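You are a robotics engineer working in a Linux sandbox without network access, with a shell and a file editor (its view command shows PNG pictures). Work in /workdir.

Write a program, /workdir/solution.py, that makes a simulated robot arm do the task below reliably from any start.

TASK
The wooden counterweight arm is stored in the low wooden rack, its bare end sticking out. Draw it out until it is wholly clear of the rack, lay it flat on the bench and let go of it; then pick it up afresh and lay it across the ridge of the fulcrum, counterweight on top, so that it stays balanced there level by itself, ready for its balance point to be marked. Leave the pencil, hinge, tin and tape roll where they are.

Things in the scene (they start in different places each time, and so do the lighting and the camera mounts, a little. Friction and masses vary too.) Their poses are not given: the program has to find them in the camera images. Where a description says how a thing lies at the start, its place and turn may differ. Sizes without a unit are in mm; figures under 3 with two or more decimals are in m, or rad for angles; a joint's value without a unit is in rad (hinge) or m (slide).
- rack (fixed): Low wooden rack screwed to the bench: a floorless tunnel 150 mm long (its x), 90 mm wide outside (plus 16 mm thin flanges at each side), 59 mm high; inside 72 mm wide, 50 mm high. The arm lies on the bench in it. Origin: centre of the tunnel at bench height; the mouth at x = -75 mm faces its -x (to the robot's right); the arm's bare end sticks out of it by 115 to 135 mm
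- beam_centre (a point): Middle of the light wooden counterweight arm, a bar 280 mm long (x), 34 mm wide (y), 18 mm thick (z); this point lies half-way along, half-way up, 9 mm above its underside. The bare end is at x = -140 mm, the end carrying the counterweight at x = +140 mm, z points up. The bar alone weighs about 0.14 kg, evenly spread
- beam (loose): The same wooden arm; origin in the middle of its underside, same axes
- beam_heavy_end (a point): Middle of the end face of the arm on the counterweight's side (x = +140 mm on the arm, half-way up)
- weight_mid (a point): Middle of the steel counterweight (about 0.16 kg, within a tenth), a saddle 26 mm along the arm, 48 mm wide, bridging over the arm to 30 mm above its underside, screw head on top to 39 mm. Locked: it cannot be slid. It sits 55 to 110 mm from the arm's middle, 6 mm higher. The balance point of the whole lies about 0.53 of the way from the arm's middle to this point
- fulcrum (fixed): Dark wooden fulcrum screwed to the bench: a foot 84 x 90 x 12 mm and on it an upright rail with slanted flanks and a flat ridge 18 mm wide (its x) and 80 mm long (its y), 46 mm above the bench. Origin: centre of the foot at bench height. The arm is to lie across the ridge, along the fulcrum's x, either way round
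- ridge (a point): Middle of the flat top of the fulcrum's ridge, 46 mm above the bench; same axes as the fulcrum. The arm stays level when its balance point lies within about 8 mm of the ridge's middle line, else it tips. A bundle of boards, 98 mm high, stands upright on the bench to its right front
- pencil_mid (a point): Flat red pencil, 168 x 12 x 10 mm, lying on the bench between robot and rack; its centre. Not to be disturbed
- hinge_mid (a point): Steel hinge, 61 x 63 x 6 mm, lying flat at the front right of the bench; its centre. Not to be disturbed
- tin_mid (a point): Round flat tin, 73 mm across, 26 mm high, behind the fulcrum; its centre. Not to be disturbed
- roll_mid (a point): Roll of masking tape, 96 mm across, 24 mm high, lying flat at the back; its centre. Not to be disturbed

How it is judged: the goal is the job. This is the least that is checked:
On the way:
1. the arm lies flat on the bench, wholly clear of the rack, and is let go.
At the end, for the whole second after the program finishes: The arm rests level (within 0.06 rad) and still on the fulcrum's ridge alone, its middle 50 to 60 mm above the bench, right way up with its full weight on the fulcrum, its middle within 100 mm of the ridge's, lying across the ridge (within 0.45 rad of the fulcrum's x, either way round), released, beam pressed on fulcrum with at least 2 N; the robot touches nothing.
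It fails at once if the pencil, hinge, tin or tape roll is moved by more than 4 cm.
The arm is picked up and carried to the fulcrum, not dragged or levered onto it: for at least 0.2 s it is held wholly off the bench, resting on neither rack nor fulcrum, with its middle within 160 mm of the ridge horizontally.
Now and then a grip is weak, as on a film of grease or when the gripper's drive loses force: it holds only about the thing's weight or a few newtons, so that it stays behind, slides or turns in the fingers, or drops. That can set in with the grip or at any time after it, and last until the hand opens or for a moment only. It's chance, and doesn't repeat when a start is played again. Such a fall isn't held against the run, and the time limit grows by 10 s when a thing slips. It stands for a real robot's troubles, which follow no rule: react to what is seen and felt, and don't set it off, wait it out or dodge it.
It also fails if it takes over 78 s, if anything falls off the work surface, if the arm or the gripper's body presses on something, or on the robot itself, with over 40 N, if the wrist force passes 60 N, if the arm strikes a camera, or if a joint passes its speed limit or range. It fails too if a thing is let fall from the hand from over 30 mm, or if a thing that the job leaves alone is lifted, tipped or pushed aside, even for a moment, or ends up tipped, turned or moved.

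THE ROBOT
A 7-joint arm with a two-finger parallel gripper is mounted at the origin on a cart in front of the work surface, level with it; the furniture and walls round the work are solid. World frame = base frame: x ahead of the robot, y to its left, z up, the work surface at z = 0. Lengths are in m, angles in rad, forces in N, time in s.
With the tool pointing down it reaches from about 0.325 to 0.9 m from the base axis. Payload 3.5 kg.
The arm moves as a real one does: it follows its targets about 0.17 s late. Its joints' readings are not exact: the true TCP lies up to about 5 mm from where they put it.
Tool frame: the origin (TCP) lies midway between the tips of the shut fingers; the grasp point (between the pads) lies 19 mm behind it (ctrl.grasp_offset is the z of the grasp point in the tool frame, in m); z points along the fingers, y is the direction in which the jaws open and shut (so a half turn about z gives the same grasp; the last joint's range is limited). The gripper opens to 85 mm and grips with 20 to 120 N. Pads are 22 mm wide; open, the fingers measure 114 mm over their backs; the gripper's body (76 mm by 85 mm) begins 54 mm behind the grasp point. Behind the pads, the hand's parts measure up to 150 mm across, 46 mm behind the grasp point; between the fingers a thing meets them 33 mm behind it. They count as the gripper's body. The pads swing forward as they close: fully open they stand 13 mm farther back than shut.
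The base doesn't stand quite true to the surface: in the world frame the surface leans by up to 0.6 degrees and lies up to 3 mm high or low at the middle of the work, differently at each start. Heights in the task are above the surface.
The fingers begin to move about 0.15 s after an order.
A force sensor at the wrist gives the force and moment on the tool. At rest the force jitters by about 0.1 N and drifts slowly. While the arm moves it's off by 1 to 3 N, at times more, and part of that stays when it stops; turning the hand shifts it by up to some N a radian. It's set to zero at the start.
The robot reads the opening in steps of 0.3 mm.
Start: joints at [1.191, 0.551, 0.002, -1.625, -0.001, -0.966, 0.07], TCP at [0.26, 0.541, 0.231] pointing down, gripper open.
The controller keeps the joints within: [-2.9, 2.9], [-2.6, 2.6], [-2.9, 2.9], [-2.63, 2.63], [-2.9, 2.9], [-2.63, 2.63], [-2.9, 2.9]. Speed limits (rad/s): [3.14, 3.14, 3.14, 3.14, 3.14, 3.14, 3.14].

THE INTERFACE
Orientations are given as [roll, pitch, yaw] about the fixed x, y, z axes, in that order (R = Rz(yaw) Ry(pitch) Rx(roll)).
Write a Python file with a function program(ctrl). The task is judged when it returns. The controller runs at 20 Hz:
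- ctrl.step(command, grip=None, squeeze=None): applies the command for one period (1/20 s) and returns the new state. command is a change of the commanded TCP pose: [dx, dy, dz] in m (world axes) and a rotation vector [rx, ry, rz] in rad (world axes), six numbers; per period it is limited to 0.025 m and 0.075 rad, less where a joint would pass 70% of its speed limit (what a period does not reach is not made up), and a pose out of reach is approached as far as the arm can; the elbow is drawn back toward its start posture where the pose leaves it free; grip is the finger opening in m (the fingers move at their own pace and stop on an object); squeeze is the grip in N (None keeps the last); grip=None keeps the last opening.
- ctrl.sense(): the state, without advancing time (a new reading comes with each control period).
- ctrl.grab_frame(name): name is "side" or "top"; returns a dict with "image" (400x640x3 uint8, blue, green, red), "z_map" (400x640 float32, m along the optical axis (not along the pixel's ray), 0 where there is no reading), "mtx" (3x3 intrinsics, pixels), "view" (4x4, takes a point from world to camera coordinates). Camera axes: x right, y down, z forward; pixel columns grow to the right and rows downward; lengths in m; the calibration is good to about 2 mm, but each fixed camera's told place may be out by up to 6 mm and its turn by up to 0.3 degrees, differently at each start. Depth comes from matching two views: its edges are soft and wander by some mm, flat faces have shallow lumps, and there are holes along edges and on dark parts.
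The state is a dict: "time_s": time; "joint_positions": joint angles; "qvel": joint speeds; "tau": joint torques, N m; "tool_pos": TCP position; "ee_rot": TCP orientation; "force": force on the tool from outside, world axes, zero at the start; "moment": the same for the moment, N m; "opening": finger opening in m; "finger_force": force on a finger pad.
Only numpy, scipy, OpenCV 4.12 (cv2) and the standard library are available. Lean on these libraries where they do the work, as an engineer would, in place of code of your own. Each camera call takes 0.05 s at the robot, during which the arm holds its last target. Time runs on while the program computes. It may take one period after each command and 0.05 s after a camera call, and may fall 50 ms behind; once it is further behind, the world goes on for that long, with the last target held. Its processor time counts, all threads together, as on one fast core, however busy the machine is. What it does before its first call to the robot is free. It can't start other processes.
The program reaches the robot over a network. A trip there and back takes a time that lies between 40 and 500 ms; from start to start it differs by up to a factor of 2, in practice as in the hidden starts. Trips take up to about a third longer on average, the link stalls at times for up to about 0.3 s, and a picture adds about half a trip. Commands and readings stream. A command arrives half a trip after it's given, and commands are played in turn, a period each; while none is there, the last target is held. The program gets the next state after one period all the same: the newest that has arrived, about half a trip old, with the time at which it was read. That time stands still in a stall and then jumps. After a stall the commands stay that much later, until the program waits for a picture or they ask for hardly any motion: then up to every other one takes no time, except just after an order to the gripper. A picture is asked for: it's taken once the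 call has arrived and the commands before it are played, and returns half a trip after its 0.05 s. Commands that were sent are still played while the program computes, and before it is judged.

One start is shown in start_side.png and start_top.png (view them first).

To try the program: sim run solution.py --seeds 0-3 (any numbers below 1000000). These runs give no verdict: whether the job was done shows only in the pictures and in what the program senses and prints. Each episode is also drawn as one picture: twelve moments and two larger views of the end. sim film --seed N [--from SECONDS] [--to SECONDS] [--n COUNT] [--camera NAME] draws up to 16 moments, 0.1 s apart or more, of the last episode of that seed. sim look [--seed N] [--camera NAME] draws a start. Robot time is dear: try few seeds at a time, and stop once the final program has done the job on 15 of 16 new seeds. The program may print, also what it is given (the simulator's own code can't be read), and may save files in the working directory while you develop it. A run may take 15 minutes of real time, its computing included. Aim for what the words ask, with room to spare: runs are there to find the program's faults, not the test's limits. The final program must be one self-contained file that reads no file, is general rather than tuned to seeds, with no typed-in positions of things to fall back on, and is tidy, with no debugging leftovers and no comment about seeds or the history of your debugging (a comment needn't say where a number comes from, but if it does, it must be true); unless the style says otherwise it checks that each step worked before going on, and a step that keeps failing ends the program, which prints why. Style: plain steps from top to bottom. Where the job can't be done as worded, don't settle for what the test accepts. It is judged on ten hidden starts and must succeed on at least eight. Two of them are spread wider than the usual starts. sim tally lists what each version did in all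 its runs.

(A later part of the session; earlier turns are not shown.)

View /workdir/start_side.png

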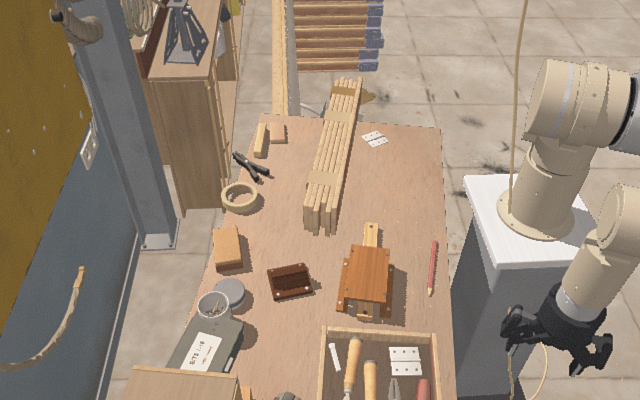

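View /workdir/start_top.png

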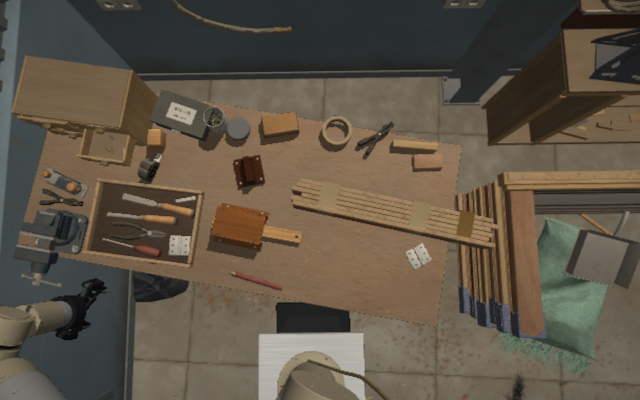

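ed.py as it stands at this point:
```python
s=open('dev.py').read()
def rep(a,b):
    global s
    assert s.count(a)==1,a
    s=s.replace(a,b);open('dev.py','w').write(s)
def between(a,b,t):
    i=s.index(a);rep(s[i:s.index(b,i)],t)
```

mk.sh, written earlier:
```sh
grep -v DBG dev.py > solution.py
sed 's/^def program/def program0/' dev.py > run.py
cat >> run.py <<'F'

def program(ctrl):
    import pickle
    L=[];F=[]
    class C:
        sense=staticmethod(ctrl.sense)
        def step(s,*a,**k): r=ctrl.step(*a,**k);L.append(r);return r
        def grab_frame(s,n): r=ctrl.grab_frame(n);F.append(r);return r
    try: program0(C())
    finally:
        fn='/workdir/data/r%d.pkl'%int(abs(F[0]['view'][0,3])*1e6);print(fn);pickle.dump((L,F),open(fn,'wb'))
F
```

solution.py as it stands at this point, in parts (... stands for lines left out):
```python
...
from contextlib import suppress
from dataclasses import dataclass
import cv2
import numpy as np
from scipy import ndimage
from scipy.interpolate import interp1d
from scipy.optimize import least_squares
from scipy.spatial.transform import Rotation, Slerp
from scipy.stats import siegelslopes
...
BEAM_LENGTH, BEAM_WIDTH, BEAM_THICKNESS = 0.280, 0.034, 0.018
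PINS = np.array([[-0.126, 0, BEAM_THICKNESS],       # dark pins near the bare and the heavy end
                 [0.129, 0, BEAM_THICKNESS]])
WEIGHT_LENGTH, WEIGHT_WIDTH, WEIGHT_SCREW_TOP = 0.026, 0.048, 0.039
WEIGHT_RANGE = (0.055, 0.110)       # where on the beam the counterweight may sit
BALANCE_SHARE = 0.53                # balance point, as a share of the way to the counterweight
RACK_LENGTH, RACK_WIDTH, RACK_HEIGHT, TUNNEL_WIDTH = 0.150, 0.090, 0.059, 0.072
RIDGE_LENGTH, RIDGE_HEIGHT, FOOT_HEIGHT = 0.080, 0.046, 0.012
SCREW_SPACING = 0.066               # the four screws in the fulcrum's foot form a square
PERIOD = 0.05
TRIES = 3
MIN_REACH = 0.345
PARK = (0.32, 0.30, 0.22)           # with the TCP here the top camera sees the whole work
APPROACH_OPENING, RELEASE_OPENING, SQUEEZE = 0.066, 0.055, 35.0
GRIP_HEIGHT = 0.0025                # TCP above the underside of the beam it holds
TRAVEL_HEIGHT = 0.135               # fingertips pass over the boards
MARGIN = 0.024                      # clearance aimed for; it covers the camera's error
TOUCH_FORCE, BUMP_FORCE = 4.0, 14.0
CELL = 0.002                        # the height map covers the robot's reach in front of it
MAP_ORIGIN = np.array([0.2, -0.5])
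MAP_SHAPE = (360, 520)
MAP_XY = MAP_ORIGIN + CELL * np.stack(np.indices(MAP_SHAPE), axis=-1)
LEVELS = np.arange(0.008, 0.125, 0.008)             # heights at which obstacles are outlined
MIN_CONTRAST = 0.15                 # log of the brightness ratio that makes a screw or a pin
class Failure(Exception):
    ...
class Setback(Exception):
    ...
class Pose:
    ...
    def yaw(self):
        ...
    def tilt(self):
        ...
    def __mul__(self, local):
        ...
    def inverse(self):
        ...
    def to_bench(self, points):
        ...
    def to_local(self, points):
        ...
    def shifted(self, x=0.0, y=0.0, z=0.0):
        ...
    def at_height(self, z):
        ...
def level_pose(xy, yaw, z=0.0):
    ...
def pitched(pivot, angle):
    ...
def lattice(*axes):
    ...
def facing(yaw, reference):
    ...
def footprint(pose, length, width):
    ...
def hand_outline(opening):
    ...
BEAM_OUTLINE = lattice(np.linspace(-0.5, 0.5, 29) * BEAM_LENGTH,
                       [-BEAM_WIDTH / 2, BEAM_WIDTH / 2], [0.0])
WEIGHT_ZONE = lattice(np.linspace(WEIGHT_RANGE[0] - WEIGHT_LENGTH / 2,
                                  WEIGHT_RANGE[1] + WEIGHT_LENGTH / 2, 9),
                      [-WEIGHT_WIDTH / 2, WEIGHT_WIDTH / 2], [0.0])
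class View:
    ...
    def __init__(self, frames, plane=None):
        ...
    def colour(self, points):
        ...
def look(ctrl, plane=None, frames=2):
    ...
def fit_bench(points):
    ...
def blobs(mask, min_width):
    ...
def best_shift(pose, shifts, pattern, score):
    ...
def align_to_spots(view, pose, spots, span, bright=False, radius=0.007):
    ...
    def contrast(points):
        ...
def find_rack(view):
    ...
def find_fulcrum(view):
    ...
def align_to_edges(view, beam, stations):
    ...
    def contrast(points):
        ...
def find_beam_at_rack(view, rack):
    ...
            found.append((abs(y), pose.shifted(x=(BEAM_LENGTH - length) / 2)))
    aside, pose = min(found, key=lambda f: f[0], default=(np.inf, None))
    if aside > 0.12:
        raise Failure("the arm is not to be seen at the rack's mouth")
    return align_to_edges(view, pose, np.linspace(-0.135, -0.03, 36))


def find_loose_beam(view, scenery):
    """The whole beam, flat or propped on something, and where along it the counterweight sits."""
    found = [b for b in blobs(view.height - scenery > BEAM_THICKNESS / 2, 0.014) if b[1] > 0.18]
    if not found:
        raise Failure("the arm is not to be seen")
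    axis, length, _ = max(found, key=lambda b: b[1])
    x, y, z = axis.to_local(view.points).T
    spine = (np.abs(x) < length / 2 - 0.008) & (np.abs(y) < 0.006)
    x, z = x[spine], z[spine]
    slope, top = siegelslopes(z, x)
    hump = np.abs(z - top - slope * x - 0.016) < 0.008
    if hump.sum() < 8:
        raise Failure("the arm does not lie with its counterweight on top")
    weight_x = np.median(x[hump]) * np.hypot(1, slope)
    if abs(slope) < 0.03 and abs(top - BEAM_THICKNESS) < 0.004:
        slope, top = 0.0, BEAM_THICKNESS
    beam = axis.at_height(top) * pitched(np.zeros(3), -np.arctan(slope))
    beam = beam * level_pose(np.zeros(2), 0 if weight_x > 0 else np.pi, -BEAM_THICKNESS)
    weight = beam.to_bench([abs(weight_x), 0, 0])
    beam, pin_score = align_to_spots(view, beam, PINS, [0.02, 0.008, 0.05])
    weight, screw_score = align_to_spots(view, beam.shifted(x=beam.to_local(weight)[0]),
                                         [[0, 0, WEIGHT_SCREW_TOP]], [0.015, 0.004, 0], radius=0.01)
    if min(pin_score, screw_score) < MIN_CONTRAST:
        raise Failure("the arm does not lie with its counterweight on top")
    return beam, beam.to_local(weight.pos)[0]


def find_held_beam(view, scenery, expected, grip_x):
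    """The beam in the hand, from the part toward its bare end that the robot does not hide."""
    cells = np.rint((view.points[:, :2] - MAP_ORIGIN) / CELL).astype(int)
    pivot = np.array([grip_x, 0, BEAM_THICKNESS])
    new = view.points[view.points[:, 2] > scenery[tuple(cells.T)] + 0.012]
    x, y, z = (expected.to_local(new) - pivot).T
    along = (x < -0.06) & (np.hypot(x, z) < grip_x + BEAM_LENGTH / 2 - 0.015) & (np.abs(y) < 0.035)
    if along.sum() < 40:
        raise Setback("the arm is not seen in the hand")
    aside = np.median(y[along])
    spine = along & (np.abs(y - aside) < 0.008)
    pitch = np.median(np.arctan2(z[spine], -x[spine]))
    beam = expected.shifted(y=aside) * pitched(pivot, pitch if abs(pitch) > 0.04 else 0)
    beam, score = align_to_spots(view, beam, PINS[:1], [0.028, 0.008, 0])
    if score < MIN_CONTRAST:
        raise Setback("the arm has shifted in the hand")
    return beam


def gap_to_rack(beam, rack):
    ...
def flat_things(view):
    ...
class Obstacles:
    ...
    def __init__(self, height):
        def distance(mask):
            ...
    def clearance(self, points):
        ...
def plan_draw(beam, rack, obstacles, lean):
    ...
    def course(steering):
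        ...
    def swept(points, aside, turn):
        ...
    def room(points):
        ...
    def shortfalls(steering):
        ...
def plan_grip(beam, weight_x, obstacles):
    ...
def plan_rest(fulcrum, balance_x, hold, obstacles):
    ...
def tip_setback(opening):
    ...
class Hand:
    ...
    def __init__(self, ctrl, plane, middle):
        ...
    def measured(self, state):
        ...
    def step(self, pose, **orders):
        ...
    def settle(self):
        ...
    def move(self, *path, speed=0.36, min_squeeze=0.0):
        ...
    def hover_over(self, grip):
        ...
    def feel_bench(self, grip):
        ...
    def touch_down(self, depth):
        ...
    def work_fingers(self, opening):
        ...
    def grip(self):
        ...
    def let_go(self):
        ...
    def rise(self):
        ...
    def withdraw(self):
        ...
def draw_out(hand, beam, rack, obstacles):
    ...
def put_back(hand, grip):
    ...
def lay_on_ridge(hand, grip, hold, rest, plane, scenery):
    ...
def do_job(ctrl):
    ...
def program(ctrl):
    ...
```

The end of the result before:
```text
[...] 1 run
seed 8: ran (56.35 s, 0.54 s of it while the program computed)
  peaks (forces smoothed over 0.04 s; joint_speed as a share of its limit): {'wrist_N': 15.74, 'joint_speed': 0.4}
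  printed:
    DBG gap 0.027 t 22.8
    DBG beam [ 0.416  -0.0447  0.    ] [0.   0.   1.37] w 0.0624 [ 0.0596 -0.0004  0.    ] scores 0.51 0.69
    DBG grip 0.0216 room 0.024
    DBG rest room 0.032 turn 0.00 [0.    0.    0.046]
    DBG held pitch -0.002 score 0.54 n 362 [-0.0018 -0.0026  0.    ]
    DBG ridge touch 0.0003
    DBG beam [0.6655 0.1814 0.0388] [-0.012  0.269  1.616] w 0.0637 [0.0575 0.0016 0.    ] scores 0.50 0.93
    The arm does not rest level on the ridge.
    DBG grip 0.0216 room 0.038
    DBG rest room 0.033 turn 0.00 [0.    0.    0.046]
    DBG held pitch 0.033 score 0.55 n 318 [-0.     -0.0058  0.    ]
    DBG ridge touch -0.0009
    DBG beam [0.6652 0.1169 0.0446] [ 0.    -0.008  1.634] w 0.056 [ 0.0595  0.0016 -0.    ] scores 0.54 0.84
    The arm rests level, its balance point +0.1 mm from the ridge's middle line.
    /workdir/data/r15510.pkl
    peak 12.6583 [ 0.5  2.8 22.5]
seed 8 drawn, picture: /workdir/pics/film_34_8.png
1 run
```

```bash
cd /workdir; cat > t4.py <<'E'
from dev import *
import pickle,glob
R=[]
for fn in ['data/r42636.pkl','data/r2287.pkl']:
    L,F=pickle.load(open(fn,'rb'));view=View(F[:3]);beam=find_beam_at_rack(view,find_rack(view));find_fulcrum(view)
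    scenery = np.maximum(view.height, 0.01 * flat_things(view))
    scenery[footprint(beam, 0.3, 0.055) & (scenery < 0.03)] = 0
    for fr in (F[-5:-3],F[-2:]):
        v=View(fr,view.plane);b,w=find_loose_beam(v,scenery)
        print([(p.pos.round(4),round(p.yaw,3),round(l,3)) for p,l,_ in blobs(v.height-scenery>.009,.014)])
        P=b.to_bench(lattice(np.arange(-.2,.2,.0005),np.arange(-.06,.06,.0005),[.018])).reshape(800,240,3)
        im=np.moveaxis(v.colour(P),0,-1).clip(0,255).astype('u1');h=ndimage.map_coordinates(v.height-scenery,np.moveaxis((P[...,:2]-MAP_ORIGIN)/CELL,-1,0),order=0)
        im[::4,120]=255;im[[148,658],::4]=255
        R.append(np.hstack([im.transpose(1,0,2),cv2.applyColorMap((h.T/.09*255).clip(0,255).astype('u1'),cv2.COLORMAP_TURBO)]))
cv2.imwrite('a.png',np.vstack(R))
E
python3 t4.py
```

View /workdir/a.png

```text
DBG fulcrum [0.03, 0.69, 0.04, 0.02] [0.6661 0.2654 0.    ] 1.872
DBG beam [ 0.4181 -0.0195  0.    ] [0.    0.    1.362] w 0.0907 [0.0894 0.0011 0.    ] scores 0.39 0.61
[(array([0.258, 0.321, 0.   ]), np.float64(1.571), np.float64(0.014)), (array([0.2648, 0.392 , 0.    ]), np.float64(1.393), np.float64(0.088)), (array([0.28 , 0.304, 0.   ]), np.float64(1.571), np.float64(0.012)), (array([0.291, 0.357, 0.   ]), np.float64(1.865), np.float64(0.019)), (array([0.3489, 0.442 , 0.    ]), np.float64(1.854), np.float64(0.172)), (array([0.3589, 0.5349, 0.    ]), np.float64(3.059), np.float64(0.018)), (array([ 0.4196, -0.0193,  0.    ]), np.float64(1.363), np.float64(0.28)), (array([ 0.401 , -0.4772,  0.    ]), np.float64(1.513), np.float64(0.046)), (array([0.8041, 0.5317, 0.    ]), np.float64(1.346), np.float64(0.016)), (array([0.9071, 0.3937, 0.    ]), np.float64(0.943), np.float64(0.044))]
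DBG beam [0.6849 0.222  0.0455] [-0.    -0.009  1.901] w 0.0836 [0.0899 0.0037 0.    ] scores 0.20 0.77
[(array([0.2353, 0.3624, 0.    ]), np.float64(1.917), np.float64(0.048)), (array([0.2657, 0.3744, 0.    ]), np.float64(1.729), np.float64(0.024)), (array([0.265 , 0.4228, 0.    ]), np.float64(2.218), np.float64(0.021)), (array([0.2813, 0.3246, 0.    ]), np.float64(1.811), np.float64(0.053)), (array([0.3402, 0.4531, 0.    ]), np.float64(1.984), np.float64(0.198)), (array([0.363, 0.534, 0.   ]), np.float64(3.082), np.float64(0.022)), (array([ 0.3917, -0.4738,  0.    ]), np.float64(0.913), np.float64(0.077)), (array([ 0.5387, -0.4946,  0.    ]), np.float64(2.49), np.float64(0.021)), (array([0.6887, 0.2288, 0.    ]), np.float64(1.853), np.float64(0.293)), (array([0.756 , 0.5344, 0.    ]), np.float64(0.0), np.float64(0.02)), (array([0.7935, 0.5275, 0.    ]), np.float64(0.524), np.float64(0.041)), (array([0.8456, 0.0406, 0.    ]), np.float64(2.435), np.float64(0.016))]
DBG fulcrum [0.97] [0.6829 0.1012 0.    ] 1.792
DBG beam [ 0.4216 -0.0233  0.    ] [0.    0.    1.347] w 0.0759 [0.0794 0.0003 0.    ] scores 0.55 0.70
[(array([0.259 , 0.3538, 0.    ]), np.float64(1.851), np.float64(0.114)), (array([0.252, 0.44 , 0.   ]), np.float64(1.571), np.float64(0.012)), (array([0.3531, 0.4511, 0.    ]), np.float64(1.772), np.float64(0.18)), (array([ 0.3845, -0.4969,  0.    ]), np.float64(0.23), np.float64(0.014)), (array([ 0.4229, -0.0216,  0.    ]), np.float64(1.342), np.float64(0.274)), (array([0.8002, 0.5316, 0.    ]), np.float64(0.0), np.float64(0.02)), (array([0.8451, 0.5248, 0.    ]), np.float64(1.292), np.float64(0.031)), (array([0.8427, 0.0959, 0.    ]), np.float64(1.765), np.float64(0.017)), (array([0.907, 0.441, 0.   ]), np.float64(2.01), np.float64(0.015))]
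DBG beam [0.6937 0.0595 0.0447] [-0.000e+00  1.000e-03  1.785e+00] w 0.0785 [0.0803 0.0033 0.    ] scores 0.46 0.74
[(array([0.2584, 0.4206, 0.    ]), np.float64(1.62), np.float64(0.048)), (array([0.256, 0.364, 0.   ]), np.float64(2.175), np.float64(0.018)), (array([0.2807, 0.3409, 0.    ]), np.float64(1.597), np.float64(0.074)), (array([0.3594, 0.4494, 0.    ]), np.float64(1.818), np.float64(0.18)), (array([0.35 , 0.362, 0.   ]), np.float64(1.571), np.float64(0.012)), (array([ 0.3906, -0.4833,  0.    ]), np.float64(1.105), np.float64(0.042)), (array([ 0.5074, -0.4936,  0.    ]), np.float64(3.108), np.float64(0.026)), (array([0.7021, 0.0639, 0.    ]), np.float64(1.792), np.float64(0.296)), (array([0.7649, 0.5307, 0.    ]), np.float64(3.054), np.float64(0.045)), (array([0.8326, 0.5304, 0.    ]), np.float64(0.021), np.float64(0.033)), (array([0.914 , 0.4551, 0.    ]), np.float64(1.496), np.float64(0.018)), (array([0.9157, 0.478 , 0.    ]), np.float64(1.571), np.float64(0.016))]
```

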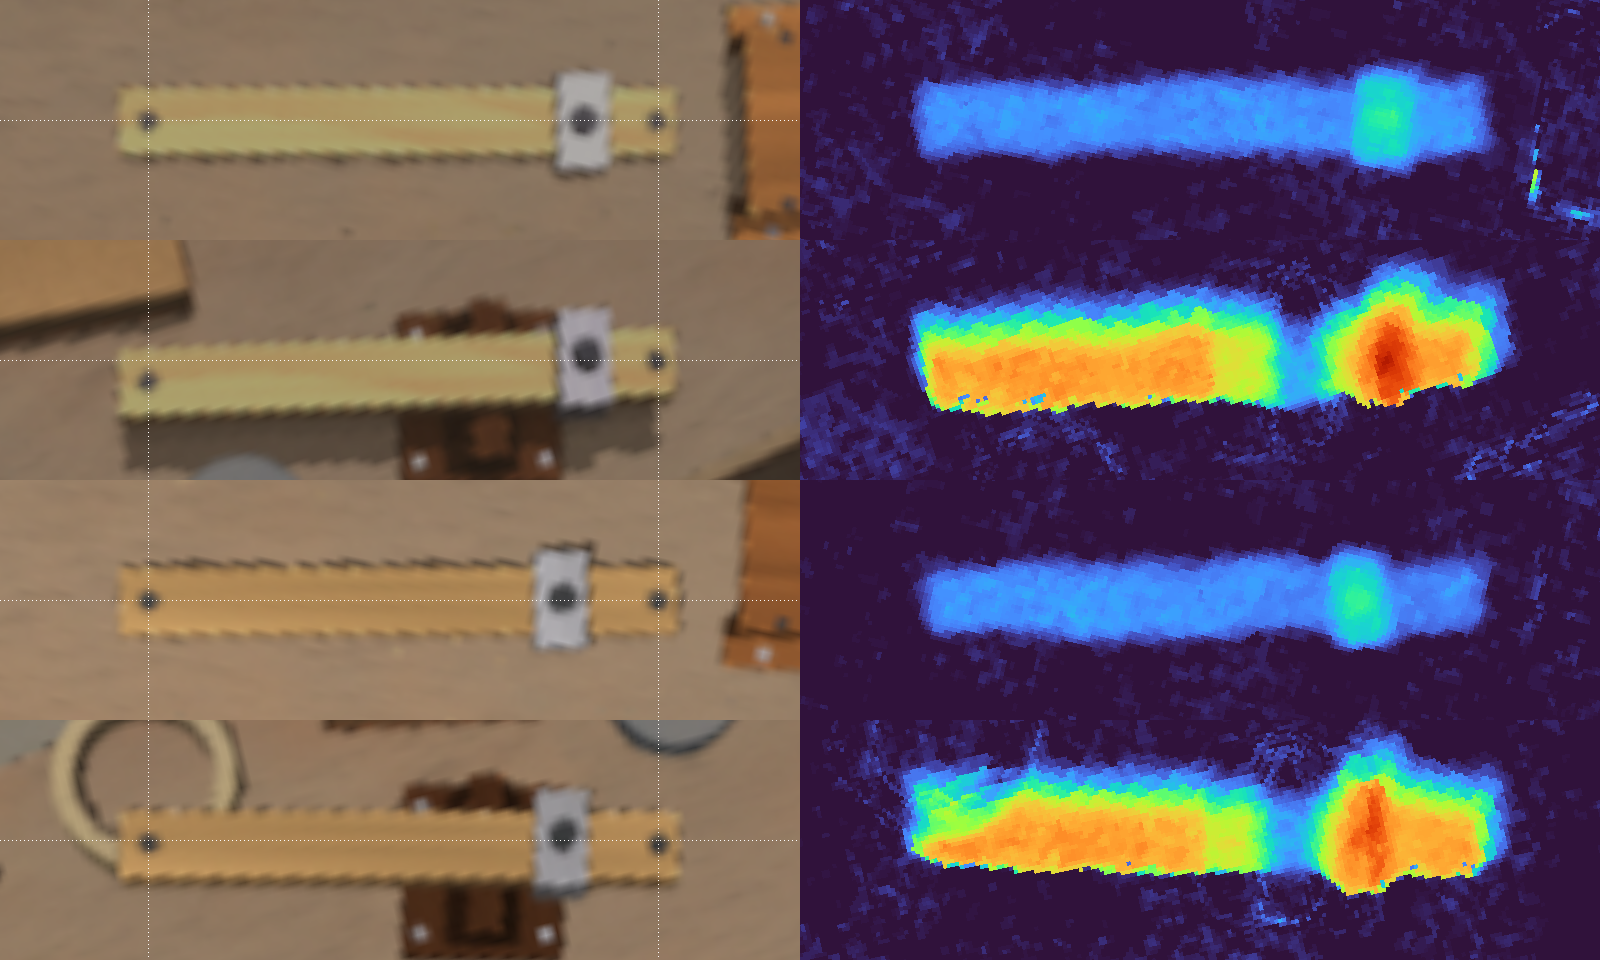

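```bash
cd /workdir; python3 - <<'E'
from ed import *
between('def find_loose_beam','def find_held_beam','''def fit_beam(view, axis, length):
    """Fit the upright beam to a patch: its pose, its counterweight's x, and the match's score."""
    x, y, z = axis.to_local(view.points).T
    along = np.abs(x) < length / 2 - 0.008
    spine = along & (np.abs(y) < 0.006)
    if spine.sum() < 100:
        return None, None, 0
    slope, top = siegelslopes(z[spine], x[spine])
    above = z - top - slope * x
    aside = np.median(y[along & (np.abs(y) < 0.035) & (np.abs(above) < 0.004)])
    hump = along & (np.abs(y - aside) < 0.008) & (np.abs(above - 0.016) < 0.008)
    if hump.sum() < 8:
        return None, None, 0
    hump_x = np.median(x[hump]) * np.hypot(1, slope)
    if abs(slope) < 0.03 and abs(top - BEAM_THICKNESS) < 0.004:     # flat on the bench
        slope, top = 0.0, BEAM_THICKNESS
    rough = (axis.shifted(y=aside).at_height(top) * pitched(np.zeros(3), -np.arctan(slope))
             * level_pose([0, 0], 0 if hump_x > 0 else np.pi, -BEAM_THICKNESS))
    beam, pin_score = align_to_spots(view, rough, PINS, [0.02, 0.01, 0.06])
    weight = beam.shifted(x=beam.to_local(rough.to_bench([abs(hump_x), 0, 0]))[0])
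    weight, screw_score = align_to_spots(view, weight, [[0, 0, WEIGHT_SCREW_TOP]],
                                         [0.015, 0.004, 0], radius=0.01)
    print('DBG beam',beam.pos.round(4),beam.rot.as_euler('xyz').round(3),'rough',rough.to_local(beam.pos).round(3),'w',beam.to_local(weight.pos).round(4),'scores %.2f %.2f'%(pin_score,screw_score))
    return beam, beam.to_local(weight.pos)[0], min(pin_score, screw_score)


def find_loose_beam(view, scenery):
    """The whole beam, flat or propped on something, and where along it the counterweight sits."""
    found = [fit_beam(view, axis, length) for axis, length, _
             in blobs(view.height - scenery > BEAM_THICKNESS / 2, 0.014) if 0.2 < length < 0.34]
    beam, weight_x, score = max(found, key=lambda f: f[2], default=(None, None, 0))
    if score < MIN_CONTRAST:
        raise Failure("the arm is not to be seen lying with its counterweight on top")
    return beam, weight_x


''')
E
sh mk.sh; cat > t5.py <<'E'
from dev import *
import pickle,glob
for fn in glob.glob('data/r*.pkl'):
    L,F=pickle.load(open(fn,'rb'));view=View(F[:3]);beam=find_beam_at_rack(view,find_rack(view))
    scenery = np.maximum(view.height, 0.01 * flat_things(view))
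    scenery[footprint(beam, 0.3, 0.055) & (scenery < 0.03)] = 0
    r=find_rack(view)
    print([(round(l*1e3),round(w*1e3)) for v in (view,View(F[3:5],view.plane)) for p,l,w in blobs((v.height>.01)&(v.height<.045)&~footprint(r,.166,.14),.018) if abs(r.to_local(p.pos)[1])<.12 and -.35<r.to_local(p.pos)[0]<0],sorted(round(1e3*(abs(l-.15)+abs(w-.09))) for p,l,w in blobs(abs(view.height-.059)<.016,.03))[:2],end=' ')
    find_loose_beam(View(F[-2:],view.plane),scenery)
E
python3 t5.py; cat solution.py
```

```text
[(122, 33), (280, 37)] [7, 50] DBG beam [0.6075 0.1746 0.0455] [-0.    -0.013  1.888] rough [-0.004 -0.    -0.   ] w [0.0551 0.0016 0.    ] scores 0.59 0.78
[(119, 33), (276, 37)] [3, 51] DBG beam [0.6704 0.1606 0.0448] [ 0.    -0.01   1.829] rough [-0.002 -0.001  0.   ] w [ 0.0846  0.0014 -0.    ] scores 0.59 0.65
[(110, 31), (277, 36)] [7, 48] DBG beam [0.6599 0.0627 0.0447] [-0.    -0.003  1.837] rough [ 0.    -0.001  0.   ] w [0.1012 0.0021 0.    ] scores 0.54 0.77
[(126, 35), (277, 37)] [5, 50] DBG beam [ 0.6945 -0.0033  0.0441] [ 0.    -0.01   1.678] rough [-0.    -0.001  0.   ] w [ 0.0981  0.0017 -0.    ] scores 0.48 0.51
[(123, 34), (278, 36)] [6, 48] DBG beam [0.5063 0.0321 0.    ] [0.    0.    1.351] rough [-0.004  0.001  0.   ] w [ 0.0932 -0.      0.    ] scores 0.56 0.79
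[(119, 33), (279, 37)] [5, 51] DBG beam [0.6381 0.155  0.0451] [ 0.    -0.012  1.76 ] rough [-0.007 -0.001 -0.   ] w [ 0.0973  0.0021 -0.    ] scores 0.60 0.84
[(119, 34), (276, 37)] [6, 58] DBG beam [0.6785 0.0647 0.044 ] [ 0.    -0.01   1.896] rough [-0.001  0.     0.   ] w [ 0.0942  0.0024 -0.    ] scores 0.52 0.78
[(113, 32), (272, 36)] [5, 48] DBG beam [0.692  0.0591 0.0447] [-0.000e+00  1.000e-03  1.788e+00] rough [-0.002 -0.001  0.   ] w [ 0.0805  0.0012 -0.    ] scores 0.57 0.74
[(106, 33), (272, 37)] [4, 47] DBG beam [0.6514 0.1057 0.0445] [-0.    -0.006  1.769] rough [-0.004 -0.001  0.   ] w [ 0.0828  0.0013 -0.    ] scores 0.50 0.76
[(114, 33), (276, 36)] [8, 51] DBG beam [0.6805 0.2217 0.0446] [-0.    -0.005  1.84 ] rough [-0.007 -0.001 -0.   ] w [0.0987 0.0019 0.    ] scores 0.55 0.75
[(130, 34), (276, 37)] [5, 51] DBG beam [0.6229 0.2353 0.0445] [ 0.    -0.004  1.803] rough [-0.007 -0.001  0.   ] w [0.0595 0.0026 0.    ] scores 0.57 0.57
[(125, 32), (277, 38)] [8, 54] DBG beam [0.675  0.1791 0.0437] [-0.00e+00  1.00e-03  1.86e+00] rough [-0.004 -0.002 -0.   ] w [ 0.0555  0.0032 -0.    ] scores 0.54 0.82
[(112, 33), (273, 38)] [4, 49] DBG beam [0.6274 0.0997 0.0442] [-0.    -0.016  1.948] rough [-0.003 -0.    -0.   ] w [ 0.0775  0.0011 -0.    ] scores 0.46 0.52
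[(118, 33), (279, 36)] [4, 51] DBG beam [0.6468 0.1014 0.045 ] [ 0.    -0.002  1.689] rough [-0.003 -0.002 -0.   ] w [0.0928 0.0024 0.    ] scores 0.52 0.52
[(104, 31), (118, 32)] [6, 44] DBG beam [0.68   0.2196 0.0455] [-0.    -0.009  1.861] rough [-0.007 -0.001  0.   ] w [ 0.0899  0.0017 -0.    ] scores 0.47 0.77
[(115, 32), (273, 37)] [5, 51] DBG beam [0.6727 0.1907 0.0445] [-0.    -0.011  1.768] rough [-0.005 -0.001 -0.   ] w [ 0.0668  0.0029 -0.    ] scores 0.49 0.59
[(109, 33), (275, 36)] [4, 48] DBG beam [0.6653 0.1169 0.0446] [ 0.    -0.008  1.635] rough [-0.005 -0.001 -0.   ] w [0.0597 0.0016 0.    ] scores 0.54 0.84
"""Draw the counterweight arm out of its rack, lay it down, and balance it on the fulcrum.

The wooden arm is called the beam here, to tell it from the robot's arm. Places are given in
the bench frame: x and y as the top camera sees them, z above the bench. Units: m, rad, N, s.
"""
from contextlib import suppress
from dataclasses import dataclass

import cv2
import numpy as np
from scipy import ndimage
from scipy.interpolate import interp1d
from scipy.optimize import least_squares
from scipy.spatial.transform import Rotation, Slerp
from scipy.stats import siegelslopes

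cv2.setNumThreads(1)

BEAM_LENGTH, BEAM_WIDTH, BEAM_THICKNESS = 0.280, 0.034, 0.018
PINS = np.array([[-0.126, 0, BEAM_THICKNESS],       # dark pins near the bare and the heavy end
                 [0.129, 0, BEAM_THICKNESS]])
WEIGHT_LENGTH, WEIGHT_WIDTH, WEIGHT_SCREW_TOP = 0.026, 0.048, 0.039
WEIGHT_RANGE = (0.055, 0.110)       # where on the beam the counterweight may sit
BALANCE_SHARE = 0.53                # balance point, as a share of the way to the counterweight
RACK_LENGTH, RACK_WIDTH, RACK_HEIGHT, TUNNEL_WIDTH = 0.150, 0.090, 0.059, 0.072
RIDGE_LENGTH, RIDGE_HEIGHT, FOOT_HEIGHT = 0.080, 0.046, 0.012
SCREW_SPACING = 0.066               # the four screws in the fulcrum's foot form a square

PERIOD = 0.05
TRIES = 3
MIN_REACH = 0.345
PARK = (0.32, 0.30, 0.22)           # with the TCP here the top camera sees the whole work
APPROACH_OPENING, RELEASE_OPENING, SQUEEZE = 0.066, 0.055, 35.0
GRIP_HEIGHT = 0.0025                # TCP above the underside of the beam it holds
TRAVEL_HEIGHT = 0.135               # fingertips pass over the boards
MARGIN = 0.024                      # clearance aimed for; it covers the camera's error
TOUCH_FORCE, BUMP_FORCE = 4.0, 14.0

CELL = 0.002                        # the height map covers the robot's reach in front of it
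MAP_ORIGIN = np.array([0.2, -0.5])
MAP_SHAPE = (360, 520)
MAP_XY = MAP_ORIGIN + CELL * np.stack(np.indices(MAP_SHAPE), axis=-1)
LEVELS = np.arange(0.008, 0.125, 0.008)             # heights at which obstacles are outlined
MIN_CONTRAST = 0.15                 # log of the brightness ratio that makes a screw or a pin


class Failure(Exception):
    """A step cannot be done; the program ends."""


class Setback(Exception):
    """A step went wrong and may be tried again."""


# ---------------------------------------------------------------- geometry

@dataclass
class Pose:
    pos: np.ndarray
    rot: Rotation

    @property
    def yaw(self):
        return self.rot.as_euler("xyz")[2]

    @property
    def tilt(self):
        return np.arccos(np.clip(self.rot.as_matrix()[2, 2], -1, 1))

    def __mul__(self, local):
        return Pose(self.to_bench(local.pos), self.rot * local.rot)

    def inverse(self):
        return Pose(self.to_local(np.zeros(3)), self.rot.inv())

    def to_bench(self, points):
        return np.asarray(points) @ self.rot.as_matrix().T + self.pos

    def to_local(self, points):
        return (np.asarray(points) - self.pos) @ self.rot.as_matrix()

    def shifted(self, x=0.0, y=0.0, z=0.0):
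        """This pose moved along its own axes."""
        return Pose(self.to_bench([x, y, z]), self.rot)

    def at_height(self, z):
        return Pose(np.r_[self.pos[:2], z], self.rot)


def level_pose(xy, yaw, z=0.0):
    return Pose(np.r_[xy[:2], z], Rotation.from_euler("z", yaw))


def pitched(pivot, angle):
    """The motion that turns by the angle about the y axis through the pivot."""
    rot = Rotation.from_euler("y", angle)
    return Pose(pivot - rot.apply(pivot), rot)


def lattice(*axes):
    """All combinations of the given coordinates, one per row."""
    return np.stack(np.meshgrid(*axes, indexing="ij"), axis=-1).reshape(-1, len(axes))


def facing(yaw, reference):
    """The yaw or its half turn, whichever is nearer the reference."""
    return reference + (yaw - reference + np.pi / 2) % np.pi - np.pi / 2


def footprint(pose, length, width):
    """Mask of the map cells in a rectangle centred on the pose."""
    local = (MAP_XY - pose.pos[:2]) @ pose.rot.as_matrix()[:2, :2]
    return (np.abs(local) < [length / 2, width / 2]).all(axis=-1)


def hand_outline(opening):
    """Outermost points of the hand: origin at the TCP, y along the jaws' travel, z up."""
    half = opening / 2
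    tiers = [(0.012, half + 0.014, 0.0), (0.020, half + 0.010, 0.045),
             (0.014, half + 0.032, 0.038), (0.014, half / 2 + 0.053, 0.058),
             (0.014, 0.069, 0.075), (0.038, 0.042, 0.073), (0.038, 0.0, 0.073)]
    return np.vstack([lattice([-x, x], [-y, y], [z]) for x, y, z in tiers])


BEAM_OUTLINE = lattice(np.linspace(-0.5, 0.5, 29) * BEAM_LENGTH,
                       [-BEAM_WIDTH / 2, BEAM_WIDTH / 2], [0.0])
WEIGHT_ZONE = lattice(np.linspace(WEIGHT_RANGE[0] - WEIGHT_LENGTH / 2,
                                  WEIGHT_RANGE[1] + WEIGHT_LENGTH / 2, 9),
                      [-WEIGHT_WIDTH / 2, WEIGHT_WIDTH / 2], [0.0])


# ---------------------------------------------------------------- seeing

class View:
    """Frames of the top camera, as a picture, as points and as a map of heights."""

    def __init__(self, frames, plane=None):
        self.mtx, self.extrinsic = frames[0]["mtx"], frames[0]["view"]
        self.image = np.mean([f["image"] for f in frames], axis=0, dtype=np.float32)
        depths = np.array([f["z_map"] for f in frames])
        count = (depths > 0).sum(axis=0)
        rows, cols = np.nonzero(count)
        depth = depths.sum(axis=0)[rows, cols] / count[rows, cols]
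        rays = np.c_[cols, rows, np.ones(len(rows))] @ np.linalg.inv(self.mtx).T
        points = (rays * depth[:, None] - self.extrinsic[:3, 3]) @ self.extrinsic[:3, :3]
        cells = np.rint((points[:, :2] - MAP_ORIGIN) / CELL).astype(int)
        keep = ((cells >= 0) & (cells < MAP_SHAPE)).all(axis=1) & (points[:, 2] < 0.2)
        points, cells = points[keep], cells[keep]
        self.plane = fit_bench(points) if plane is None else plane
        points[:, 2] -= points[:, :2] @ self.plane[:2] + self.plane[2]
        self.points = points
        height = np.full(MAP_SHAPE, -np.inf)
        np.maximum.at(height, tuple(cells.T), points[:, 2])
        nearest = ndimage.distance_transform_edt(np.isinf(height), return_distances=False,
                                                 return_indices=True)
        self.height = cv2.medianBlur(height[tuple(nearest)].clip(0).astype(np.float32), 3)

    def colour(self, points):
        """Blue, green and red seen at bench-frame points (an array of m x n x 3)."""
        world = points.copy()
        world[..., 2] += points[..., :2] @ self.plane[:2] + self.plane[2]
        pixels = (world @ self.extrinsic[:3, :3].T + self.extrinsic[:3, 3]) @ self.mtx.T
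        pixels = (pixels[..., :2] / pixels[..., 2:]).astype(np.float32)
        seen = cv2.remap(self.image, pixels, None, cv2.INTER_LINEAR)
        return np.moveaxis(seen + 1.0, -1, 0)


def look(ctrl, plane=None, frames=2):
    return View([ctrl.grab_frame("top") for _ in range(frames)], plane)


def fit_bench(points):
    """Coefficients a, b, c of the bench's plane z = a x + b y + c."""
    design = np.c_[points[:, :2], np.ones(len(points))]
    plane = np.array([0, 0, np.median(points[np.abs(points[:, 2]) < 0.025, 2])])
    for tolerance in (0.010, 0.005, 0.004, 0.004):
        near = np.abs(points[:, 2] - design @ plane) < tolerance
        plane = np.linalg.lstsq(design[near], points[near, 2], rcond=None)[0]
    return plane


def blobs(mask, min_width):
    """Pose, length and width of each patch of the mask, taken as a rectangle."""
    size = int(min_width / CELL) | 1
    disc = cv2.getStructuringElement(cv2.MORPH_ELLIPSE, (size, size))
    labels, _ = ndimage.label(cv2.morphologyEx(mask.astype(np.uint8), cv2.MORPH_OPEN, disc))
    for label, box in enumerate(ndimage.find_objects(labels), 1):
        xy = MAP_XY[box][labels[box] == label]
        variances, axes = np.linalg.eigh(np.cov(xy.T))
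        axis = axes[:, 1]
        low, high = np.percentile((xy - xy.mean(axis=0)) @ axis, [0.3, 99.7])
        centre = xy.mean(axis=0) + axis * (low + high) / 2
        yaw = facing(np.arctan2(axis[1], axis[0]), np.pi / 2)
        yield level_pose(centre, yaw), high - low, np.sqrt(12 * variances[0])


def best_shift(pose, shifts, pattern, score):
    """Try a pattern of points at each (x, y, yaw) from the pose; the best pose and its score."""
    turns = Rotation.from_rotvec(shifts * [0, 0, 1])
    points = pattern @ turns.inv().as_matrix() + (shifts * [1, 1, 0])[:, None]
    scores = score(pose.to_bench(points))
    best = int(np.argmax(scores))
    return Pose(pose.shifted(*shifts[best, :2]).pos, pose.rot * turns[best]), scores[best]


def align_to_spots(view, pose, spots, span, bright=False, radius=0.007):
    """The pose, within the (x, y, yaw) span, that puts its spots on small dark or bright dots.

    Also returns their contrast with their surroundings.
    """
    angles = np.arange(6) * np.pi / 3
    ring = radius * np.c_[np.cos(angles), np.sin(angles), 0 * angles]
    pattern = (np.asarray(spots)[:, None] + np.vstack([0.4 * ring, ring])).reshape(-1, 3)

    def contrast(points):
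        blue, _, red = view.colour(points) + 10
        value = np.log(blue if bright else 1 / red).reshape(len(points), len(spots), 2, -1)
        excess = value[:, :, 0].mean(axis=-1, keepdims=True) - value[:, :, 1]
        return (excess.mean(axis=-1) + excess.min(axis=-1)).mean(axis=-1) / 2

    for fineness in (1, 0.15):
        shifts = lattice(*[np.unique(np.linspace(-s, s, 15)) * fineness for s in span])
        pose, score = best_shift(pose, shifts, pattern, contrast)
    return pose, score


def find_rack(view):
    """The rack, known by the height and size of its roof."""
    found = [(abs(length - RACK_LENGTH) + abs(width - RACK_WIDTH), pose) for pose, length, width
             in blobs(np.abs(view.height - RACK_HEIGHT) < 0.016, 0.03)]
    misfit, pose = min(found, key=lambda f: f[0], default=(np.inf, None))
    if misfit > 0.03:
        raise Failure("the rack is not to be seen")
    return pose


def find_fulcrum(view):
    """The fulcrum: roughly by the shape of its rail, finely by the bright screws in its foot."""
    screws = lattice([-0.5, 0.5], [-0.5, 0.5], [0]) * SCREW_SPACING + [0, 0, FOOT_HEIGHT]
    by_boards = ndimage.maximum_filter(view.height, 13) > 1.5 * RIDGE_HEIGHT
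    rails = blobs((view.height > 0.7 * RIDGE_HEIGHT) & ~by_boards, 0.01)
    found = [align_to_spots(view, level_pose(rail.pos, facing(rail.yaw + np.pi / 2, np.pi / 2)),
                            screws, [0.008, 0.014, 0.18], bright=True)
             for rail, length, width in rails
             if abs(length - RIDGE_LENGTH) < 0.025 and 0.014 < width < 0.04]
    pose, score = max(found, key=lambda f: f[1], default=(None, 0))
    if score < MIN_CONTRAST:
        raise Failure("the fulcrum is not to be seen")
    return pose


def align_to_edges(view, beam, stations):
    """The beam's pose shifted sideways and turned onto its light top face in the picture."""
    across = (BEAM_WIDTH / 2 + np.array([0.003, -0.003, -0.003, 0.003])) * [-1, -1, 1, 1]
    pattern = lattice(stations, across, [BEAM_THICKNESS])

    def contrast(points):
        blue, green, _ = np.log(view.colour(points))
        wood = (2 * green - blue).reshape(len(points), -1, 4)
        return np.tanh(2 * (wood[..., 1:3] - wood[..., ::3])).mean(axis=(1, 2))

    shifts = lattice([0], np.linspace(-0.01, 0.01, 29), np.linspace(-0.07, 0.07, 29))
    return best_shift(beam, shifts, pattern, contrast)[0]


def find_beam_at_rack(view, rack):
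    """The beam lying in or before the rack's mouth, placed by its bare end."""
    low = (view.height > BEAM_THICKNESS / 2 + 0.001) & (view.height < 0.045)
    low &= ~footprint(rack, RACK_LENGTH + 0.016, RACK_WIDTH + 0.05)
    found = []
    for pose, length, width in blobs(low, 0.018):
        x, y, _ = rack.to_local(pose.pos)
        if 0.07 < length < BEAM_LENGTH + 0.02 and abs(width - BEAM_WIDTH) < 0.012 and -0.35 < x < 0:
            found.append((abs(y), pose.shifted(x=(BEAM_LENGTH - length) / 2)))
    aside, pose = min(found, key=lambda f: f[0], default=(np.inf, None))
    if aside > 0.12:
        raise Failure("the arm is not to be seen at the rack's mouth")
< truncated lines 295-387 >
...en angle. Also returns its least clearance.
    """
    inside = -gap_to_rack(beam, rack)
    grip_x = min(BEAM_LENGTH / 2 - inside - 0.036, 0.01)
    start = rack.to_local(beam.to_bench([grip_x, 0, 0]))
    knots, shares = np.linspace(0, 1, 9) ** 1.5, np.linspace(0, 1, 25) ** 1.5
    along = start[0] - (inside + 0.025) * shares
    solid = np.vstack([BEAM_OUTLINE, WEIGHT_ZONE]) - [grip_x, 0, 0]
    hold = Pose(np.array([0, 0, GRIP_HEIGHT + 0.022 * lean]), Rotation.from_euler("x", -lean))
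    hand = hold.to_bench(hand_outline(RELEASE_OPENING))
    next_hand = hand_outline(APPROACH_OPENING) + [0.03 - grip_x, 0, 0]

    def course(steering):
        """Sideways place and turn in the rack's frame at each step of the draw."""
        steering = np.vstack([[start[1], beam.yaw - rack.yaw], steering.reshape(-1, 2)])
        return interp1d(knots, steering, axis=0)(shares).T

    def swept(points, aside, turn):
        turns = Rotation.from_rotvec(np.outer(-turn, [0, 0, 1])).as_matrix()
        return points @ turns + np.c_[along, aside, 0 * aside][:, None]

    def room(points):
        return obstacles.clearance(rack.to_bench(points)).min(axis=-1)

    def shortfalls(steering):
        aside, turn = course(steering)
        solids = swept(solid, aside, turn)
        past_mouth = np.maximum(-solids[..., 0] - RACK_LENGTH / 2 - 0.008, 0)
        walls = (TUNNEL_WIDTH / 2 + past_mouth - np.abs(solids[..., 1])).min(axis=1)
        reach = np.linalg.norm(rack.to_bench(np.c_[along, aside, 0 * aside]), axis=1)
        lacking = np.r_[2 * (0.010 - walls), 2 * (MIN_REACH - reach), MARGIN - room(solids),
                        MARGIN - room(swept(hand, aside, turn)),
                        2 * (MARGIN - room(swept(next_hand, aside, turn)[-1]))]
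        return np.r_[lacking.clip(0), 0.5 * np.diff(aside), 0.08 * np.diff(turn)]

    straight = np.tile([start[1], 0.0], len(knots) - 1)
    aside, turn = course(least_squares(shortfalls, straight, max_nfev=30,
                                       x_scale=np.tile([0.01, 0.07], len(knots) - 1)).x)
    path = [level_pose(rack.to_bench([x, y, 0]), rack.yaw + yaw) * hold
            for x, y, yaw in zip(along, aside, turn)]
    return path, room(swept(hand, aside, turn)).min()


def plan_grip(beam, weight_x, obstacles):
    """The hand's pose on the beam: as near the balance point as weight and obstacles allow."""
    propped = beam.pos[2] > 0.002
    stations = np.arange(min(BALANCE_SHARE * weight_x, weight_x - 0.038), -0.08, -0.005)
    # The outline is raised over a prop so that the prop itself does not count as an obstacle.
    hands = hand_outline(APPROACH_OPENING) + lattice(stations, [0], [0.017 * propped])[:, None]
    room = obstacles.clearance(beam.to_bench(hands)).min(axis=1)
    best = np.argmax(np.minimum(room, MARGIN / 2))
    if room[best] < 0.003:
        raise Failure("there is no room for the hand where the arm lies")
    return level_pose([stations[best], 0], 0, GRIP_HEIGHT + 0.002 * propped)


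def plan_rest(fulcrum, balance_x, hold, obstacles):
    """The beam's pose on the ridge: as square and as central as the things around allow."""
    solid = np.vstack([BEAM_OUTLINE, WEIGHT_ZONE, hold.to_bench(hand_outline(RELEASE_OPENING))])
    options = []
    for aside, turn in lattice(np.linspace(-0.018, 0.018, 7), np.linspace(-0.32, 0.32, 17)):
        pose = (fulcrum * level_pose([0, aside], turn, RIDGE_HEIGHT)).shifted(x=-balance_x)
        room = obstacles.clearance(pose.to_bench(solid)).min()
        options.append((10 * max(0.013 - room, 0) + np.hypot(aside, 0.1 * turn), room, pose))
    _, room, pose = min(options, key=lambda option: option[0])
    if room < 0.002:
        raise Failure("there is no room for the arm on the fulcrum")
    return pose


# ---------------------------------------------------------------- moving

def tip_setback(opening):
    """How far behind the TCP the fingertips stand: they swing on an arc."""
    return 0.013 * (opening / 0.085) ** 2.5


class Hand:
    """Moves the TCP through bench-frame poses whose z points up, against the fingers."""

    def __init__(self, ctrl, plane, middle):
        self.ctrl = ctrl
        self.slope = plane[:2]
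        self.bench_z = -self.slope @ middle[:2]     # corrected when the bench is first touched
        self.knows_bench = self.holding = False
        self.empty_force = 0.0                      # upward force read with nothing in the hand
        self.pose = self.measured(ctrl.sense())

    def measured(self, state):
        pos = state["tool_pos"] - [0, 0, self.slope @ state["tool_pos"][:2] + self.bench_z]
        rot = Rotation.from_euler("xyz", state["ee_rot"]) * Rotation.from_euler("x", np.pi)
        return Pose(pos, rot)

    def step(self, pose, **orders):
        shift = pose.pos - self.pose.pos
        shift[2] += self.slope @ shift[:2]
        turn = (pose.rot * self.pose.rot.inv()).as_rotvec()
        self.pose = pose
        state = self.ctrl.step(np.r_[shift, turn], **orders)
        if self.holding and state["opening"] < BEAM_WIDTH - 0.008:
            self.holding = False
            raise Setback("the arm slipped out of the fingers")
        return state

    def settle(self):
        """Wait until the commands are played and the robot stands still."""
        begun = self.ctrl.sense()["time_s"]
        for _ in range(30):
            state = self.step(self.pose)
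            if state["time_s"] - begun > 0.3 and np.abs(state["qvel"]).max() < 0.012:
                break
        return state

    def move(self, *path, speed=0.36, min_squeeze=0.0):
        """Go smoothly through the poses; back off from a bump, stop if the grip is too weak."""
        path = [self.pose, *path]
        places = np.array([p.pos for p in path])
        turns = Rotation.concatenate([p.rot for p in path])
        legs = np.maximum(np.linalg.norm(np.diff(places, axis=0), axis=1) / speed,
                          (turns[1:] * turns[:-1].inv()).magnitude() / min(4 * speed, 0.7))
        times = np.r_[0, np.cumsum(legs + 1e-6)]
        phase = np.linspace(0, np.pi, int(times[-1] / PERIOD) + 6)[1:]
        samples = times[-1] * (1 - np.cos(phase)) / 2
        rest_force, done = self.ctrl.sense()["force"], [self.pose]
        for pos, rot in zip(interp1d(times, places, axis=0)(samples), Slerp(times, turns)(samples)):
            done.append(Pose(pos, rot))
            state = self.step(done[-1])
            if min_squeeze and state["finger_force"] < min_squeeze:
                raise Setback("the grip went weak")
            if np.linalg.norm(state["force"]) > np.linalg.norm(rest_force) + BUMP_FORCE:
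                for pose in done[::-3][1:6]:
                    self.step(pose)
                self.settle()
                raise Setback("the hand met resistance")

    def hover_over(self, grip):
        """Go above a grip with open fingers, and take the pose afresh from the robot's reading."""
        self.step(self.pose, grip=APPROACH_OPENING)
        rise = max(TRAVEL_HEIGHT - grip.pos[2], 0.05) / np.cos(grip.tilt)
        self.move(grip.shifted(z=rise))
        self.pose = self.measured(self.settle())
        self.step(grip.shifted(z=rise))

    def feel_bench(self, grip):
        """Learn the bench's height by touching it with the open fingers astride the beam."""
        tips = grip.rot.apply(lattice([0], [-0.04, 0.04], [tip_setback(APPROACH_OPENING)]))
        touching = grip.at_height(-tips[:, 2].min())
        self.move(touching.at_height(touching.pos[2] + 0.008), speed=0.11)
        if not self.touch_down(0.02):
            raise Setback("the bench was not felt")
        error = self.pose.pos[2] - touching.pos[2]
        self.bench_z += error
        self.pose, self.knows_bench = touching, True

    def touch_down(self, depth):
        """Creep down until something is felt, and stay there; False if nothing is.

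        The robot is stiff and its readings late, so the command stays just ahead of the reading.
        """
        rest = state = self.settle()
        top, sent = self.pose, 0.0
        free = min(rest["force"][2], self.empty_force) if self.holding else rest["force"][2]
        while sent < depth:
            gone = rest["tool_pos"][2] - state["tool_pos"][2]
            if state["force"][2] > free + TOUCH_FORCE:
                self.step(top.at_height(top.pos[2] - gone + 0.0002))
                return True
            sent += np.clip(gone + 0.001 - sent, 0.00002, 0.0002)
            state = self.step(top.at_height(top.pos[2] - sent))
        return False

    def work_fingers(self, opening):
        """Order an opening and wait for the fingers to stop; the opening they reach."""
        states = [self.step(self.pose, grip=opening)]
        for _ in range(60):
            states.append(self.step(self.pose))
            earlier = [s for s in states if states[0]["time_s"] + 0.45 < s["time_s"]
                       < states[-1]["time_s"] - 0.15]
            if earlier and abs(earlier[-1]["opening"] - states[-1]["opening"]) < 0.0005:
                break
        return states[-1]["opening"]

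    def grip(self):
        self.empty_force = self.settle()["force"][2]
        for opening in np.linspace(APPROACH_OPENING, BEAM_WIDTH - 0.006, 14):   # close gently
            self.step(self.pose, grip=opening, squeeze=SQUEEZE)
        opening = self.work_fingers(BEAM_WIDTH - 0.016)
        if abs(opening - BEAM_WIDTH) > 0.006:
            raise Setback(f"the fingers closed to {opening * 1000:.0f} mm, not on the bar")
        self.holding = True

    def let_go(self):
        self.holding = False
        opening = max(RELEASE_OPENING, self.ctrl.sense()["opening"])
        for _ in range(3):
            if self.work_fingers(opening) > opening - 0.005:
                return
        raise Failure("the fingers do not open")

    def rise(self):
        self.move(self.pose.at_height(max(TRAVEL_HEIGHT, self.pose.pos[2] + 0.04)), speed=0.16)

    def withdraw(self):
        """Let go, rise straight up, and leave the camera's view."""
        self.let_go()
        self.rise()
        self.move(level_pose(PARK, np.pi / 2, PARK[2]))
        self.settle()


# ---------------------------------------------------------------- the job

def draw_out(hand, beam, rack, obstacles):
    """Grip the beam before the rack's mouth, draw it clear and set it on the bench."""
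    path, room = plan_draw(beam, rack, obstacles, lean=0.0)
    if room < 0.7 * MARGIN:
        leaning_path, leaning_room = plan_draw(beam, rack, obstacles, lean=0.2)
        if leaning_room > room + 0.004:
            path, room = leaning_path, leaning_room
    if room < -0.002:
        raise Failure("there is no room for the hand to draw the arm out")
    hand.hover_over(path[0])
    if not hand.knows_bench:
        hand.feel_bench(path[0])
    hand.move(path[0], speed=0.11)
    hand.grip()
    hand.move(*[pose.at_height(pose.pos[2] + 0.002) for pose in path], speed=0.075)
    hand.touch_down(0.004)


def put_back(hand, grip):
    """Return the held beam to where it was picked up."""
    if np.linalg.norm((hand.pose.pos - grip.pos)[:2]) > 0.005:
        hand.rise()
        hand.move(grip.at_height(hand.pose.pos[2]), speed=0.2)
    hand.move(grip.at_height(min(grip.pos[2] + 0.01, hand.pose.pos[2])), speed=0.11)
    hand.touch_down(0.016)


def lay_on_ridge(hand, grip, hold, rest, plane, scenery):
    """Carry the gripped beam over the ridge, correct its place by sight and set it down."""
    above = rest.shifted(z=0.018) * hold
    height = max(TRAVEL_HEIGHT, grip.pos[2] + 0.04)
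    hand.move(grip.at_height(height), speed=0.12, min_squeeze=SQUEEZE / 2)
    hand.move(above.at_height(height), speed=0.25)
    hand.move(above, speed=0.11)
    hand.settle()
    seen = find_held_beam(look(hand.ctrl, plane, frames=1), scenery,
                          hand.pose * hold.inverse(), hold.pos[0])
    target = rest * seen.inverse() * hand.pose
    gap = 0.014 if seen.tilt > 0.01 else 0.004      # a beam that has turned may also hang lower
    hand.move(target.at_height(target.pos[2] + gap), speed=0.05)
    if not hand.touch_down(gap + 0.012):
        raise Setback("the ridge was not felt")


def do_job(ctrl):
    # 1. Survey the bench.
    view = look(ctrl, frames=3)
    plane = view.plane
    rack, fulcrum = find_rack(view), find_fulcrum(view)
    beam = find_beam_at_rack(view, rack)
    at_rack = footprint(rack.shifted(x=0.012), 0.195, 0.14)
    at_fulcrum = footprint(fulcrum, 0.06, 0.11)
    scenery = np.maximum(view.height, 0.01 * flat_things(view))
    scenery[footprint(beam, 0.3, 0.055) & (scenery < 0.03)] = 0
    hand = Hand(ctrl, plane, beam.pos)

    # 2. Draw the beam out, let go, and see that it lies clear of the rack.
    obstacles = Obstacles(np.where(at_rack, 0, scenery))
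    for _ in range(TRIES):
        try:
            draw_out(hand, beam, rack, obstacles)
        except Setback as setback:
            print(f"Drawing out: {setback}.")
        hand.withdraw()
        view = look(ctrl, plane)
        beam = find_beam_at_rack(view, rack)
        if gap_to_rack(beam, rack) > 0.008:
            break
        print("The arm is not yet clear of the rack.")
    else:
        raise Failure("the arm could not be drawn clear of the rack")

    # 3. Pick it up afresh, lay it on the ridge, let go, and see that it stays level.
    obstacles, round_fulcrum = Obstacles(scenery), Obstacles(np.where(at_fulcrum, 0, scenery))
    beam, weight_x = find_loose_beam(view, scenery)
    balance_x = BALANCE_SHARE * weight_x
    for _ in range(TRIES):
        hold = plan_grip(beam, weight_x, obstacles)
        rest = plan_rest(fulcrum, balance_x, hold, round_fulcrum)
        grip, laid = beam * hold, False
        try:
            hand.hover_over(grip)
            hand.move(grip, speed=0.1)
            hand.grip()
            lay_on_ridge(hand, grip, hold, rest, plane, scenery)
            laid = True
        except Setback as setback:
            print(f"Carrying: {setback}.")
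            if hand.holding:
                with suppress(Setback):
                    put_back(hand, grip)
        hand.withdraw()
        beam, _ = find_loose_beam(look(ctrl, plane), scenery)
        across, along, height = fulcrum.to_local(beam.to_bench([balance_x, 0, 0]))
        if (beam.tilt < 0.04 and abs(height - RIDGE_HEIGHT) < 0.006 and abs(across) < 0.015
                and abs(along) < 0.03 and abs(facing(beam.yaw - fulcrum.yaw, 0)) < 0.4):
            print(f"The arm rests level, its balance point {across * 1000:+.1f} mm from the "
                  "ridge's middle line.")
            return
        print("The arm does not rest level on the ridge.")
        if laid and beam.tilt > 0.1:
            balance_x -= 0.003 * np.sign(beam.rot.apply([1, 0, 0])[2])  # toward the end that sank
    raise Failure("the arm could not be balanced on the ridge")


def program(ctrl):
    try:
        do_job(ctrl)
    except (Failure, Setback) as reason:
        print(f"Stopped: {reason}.")
```

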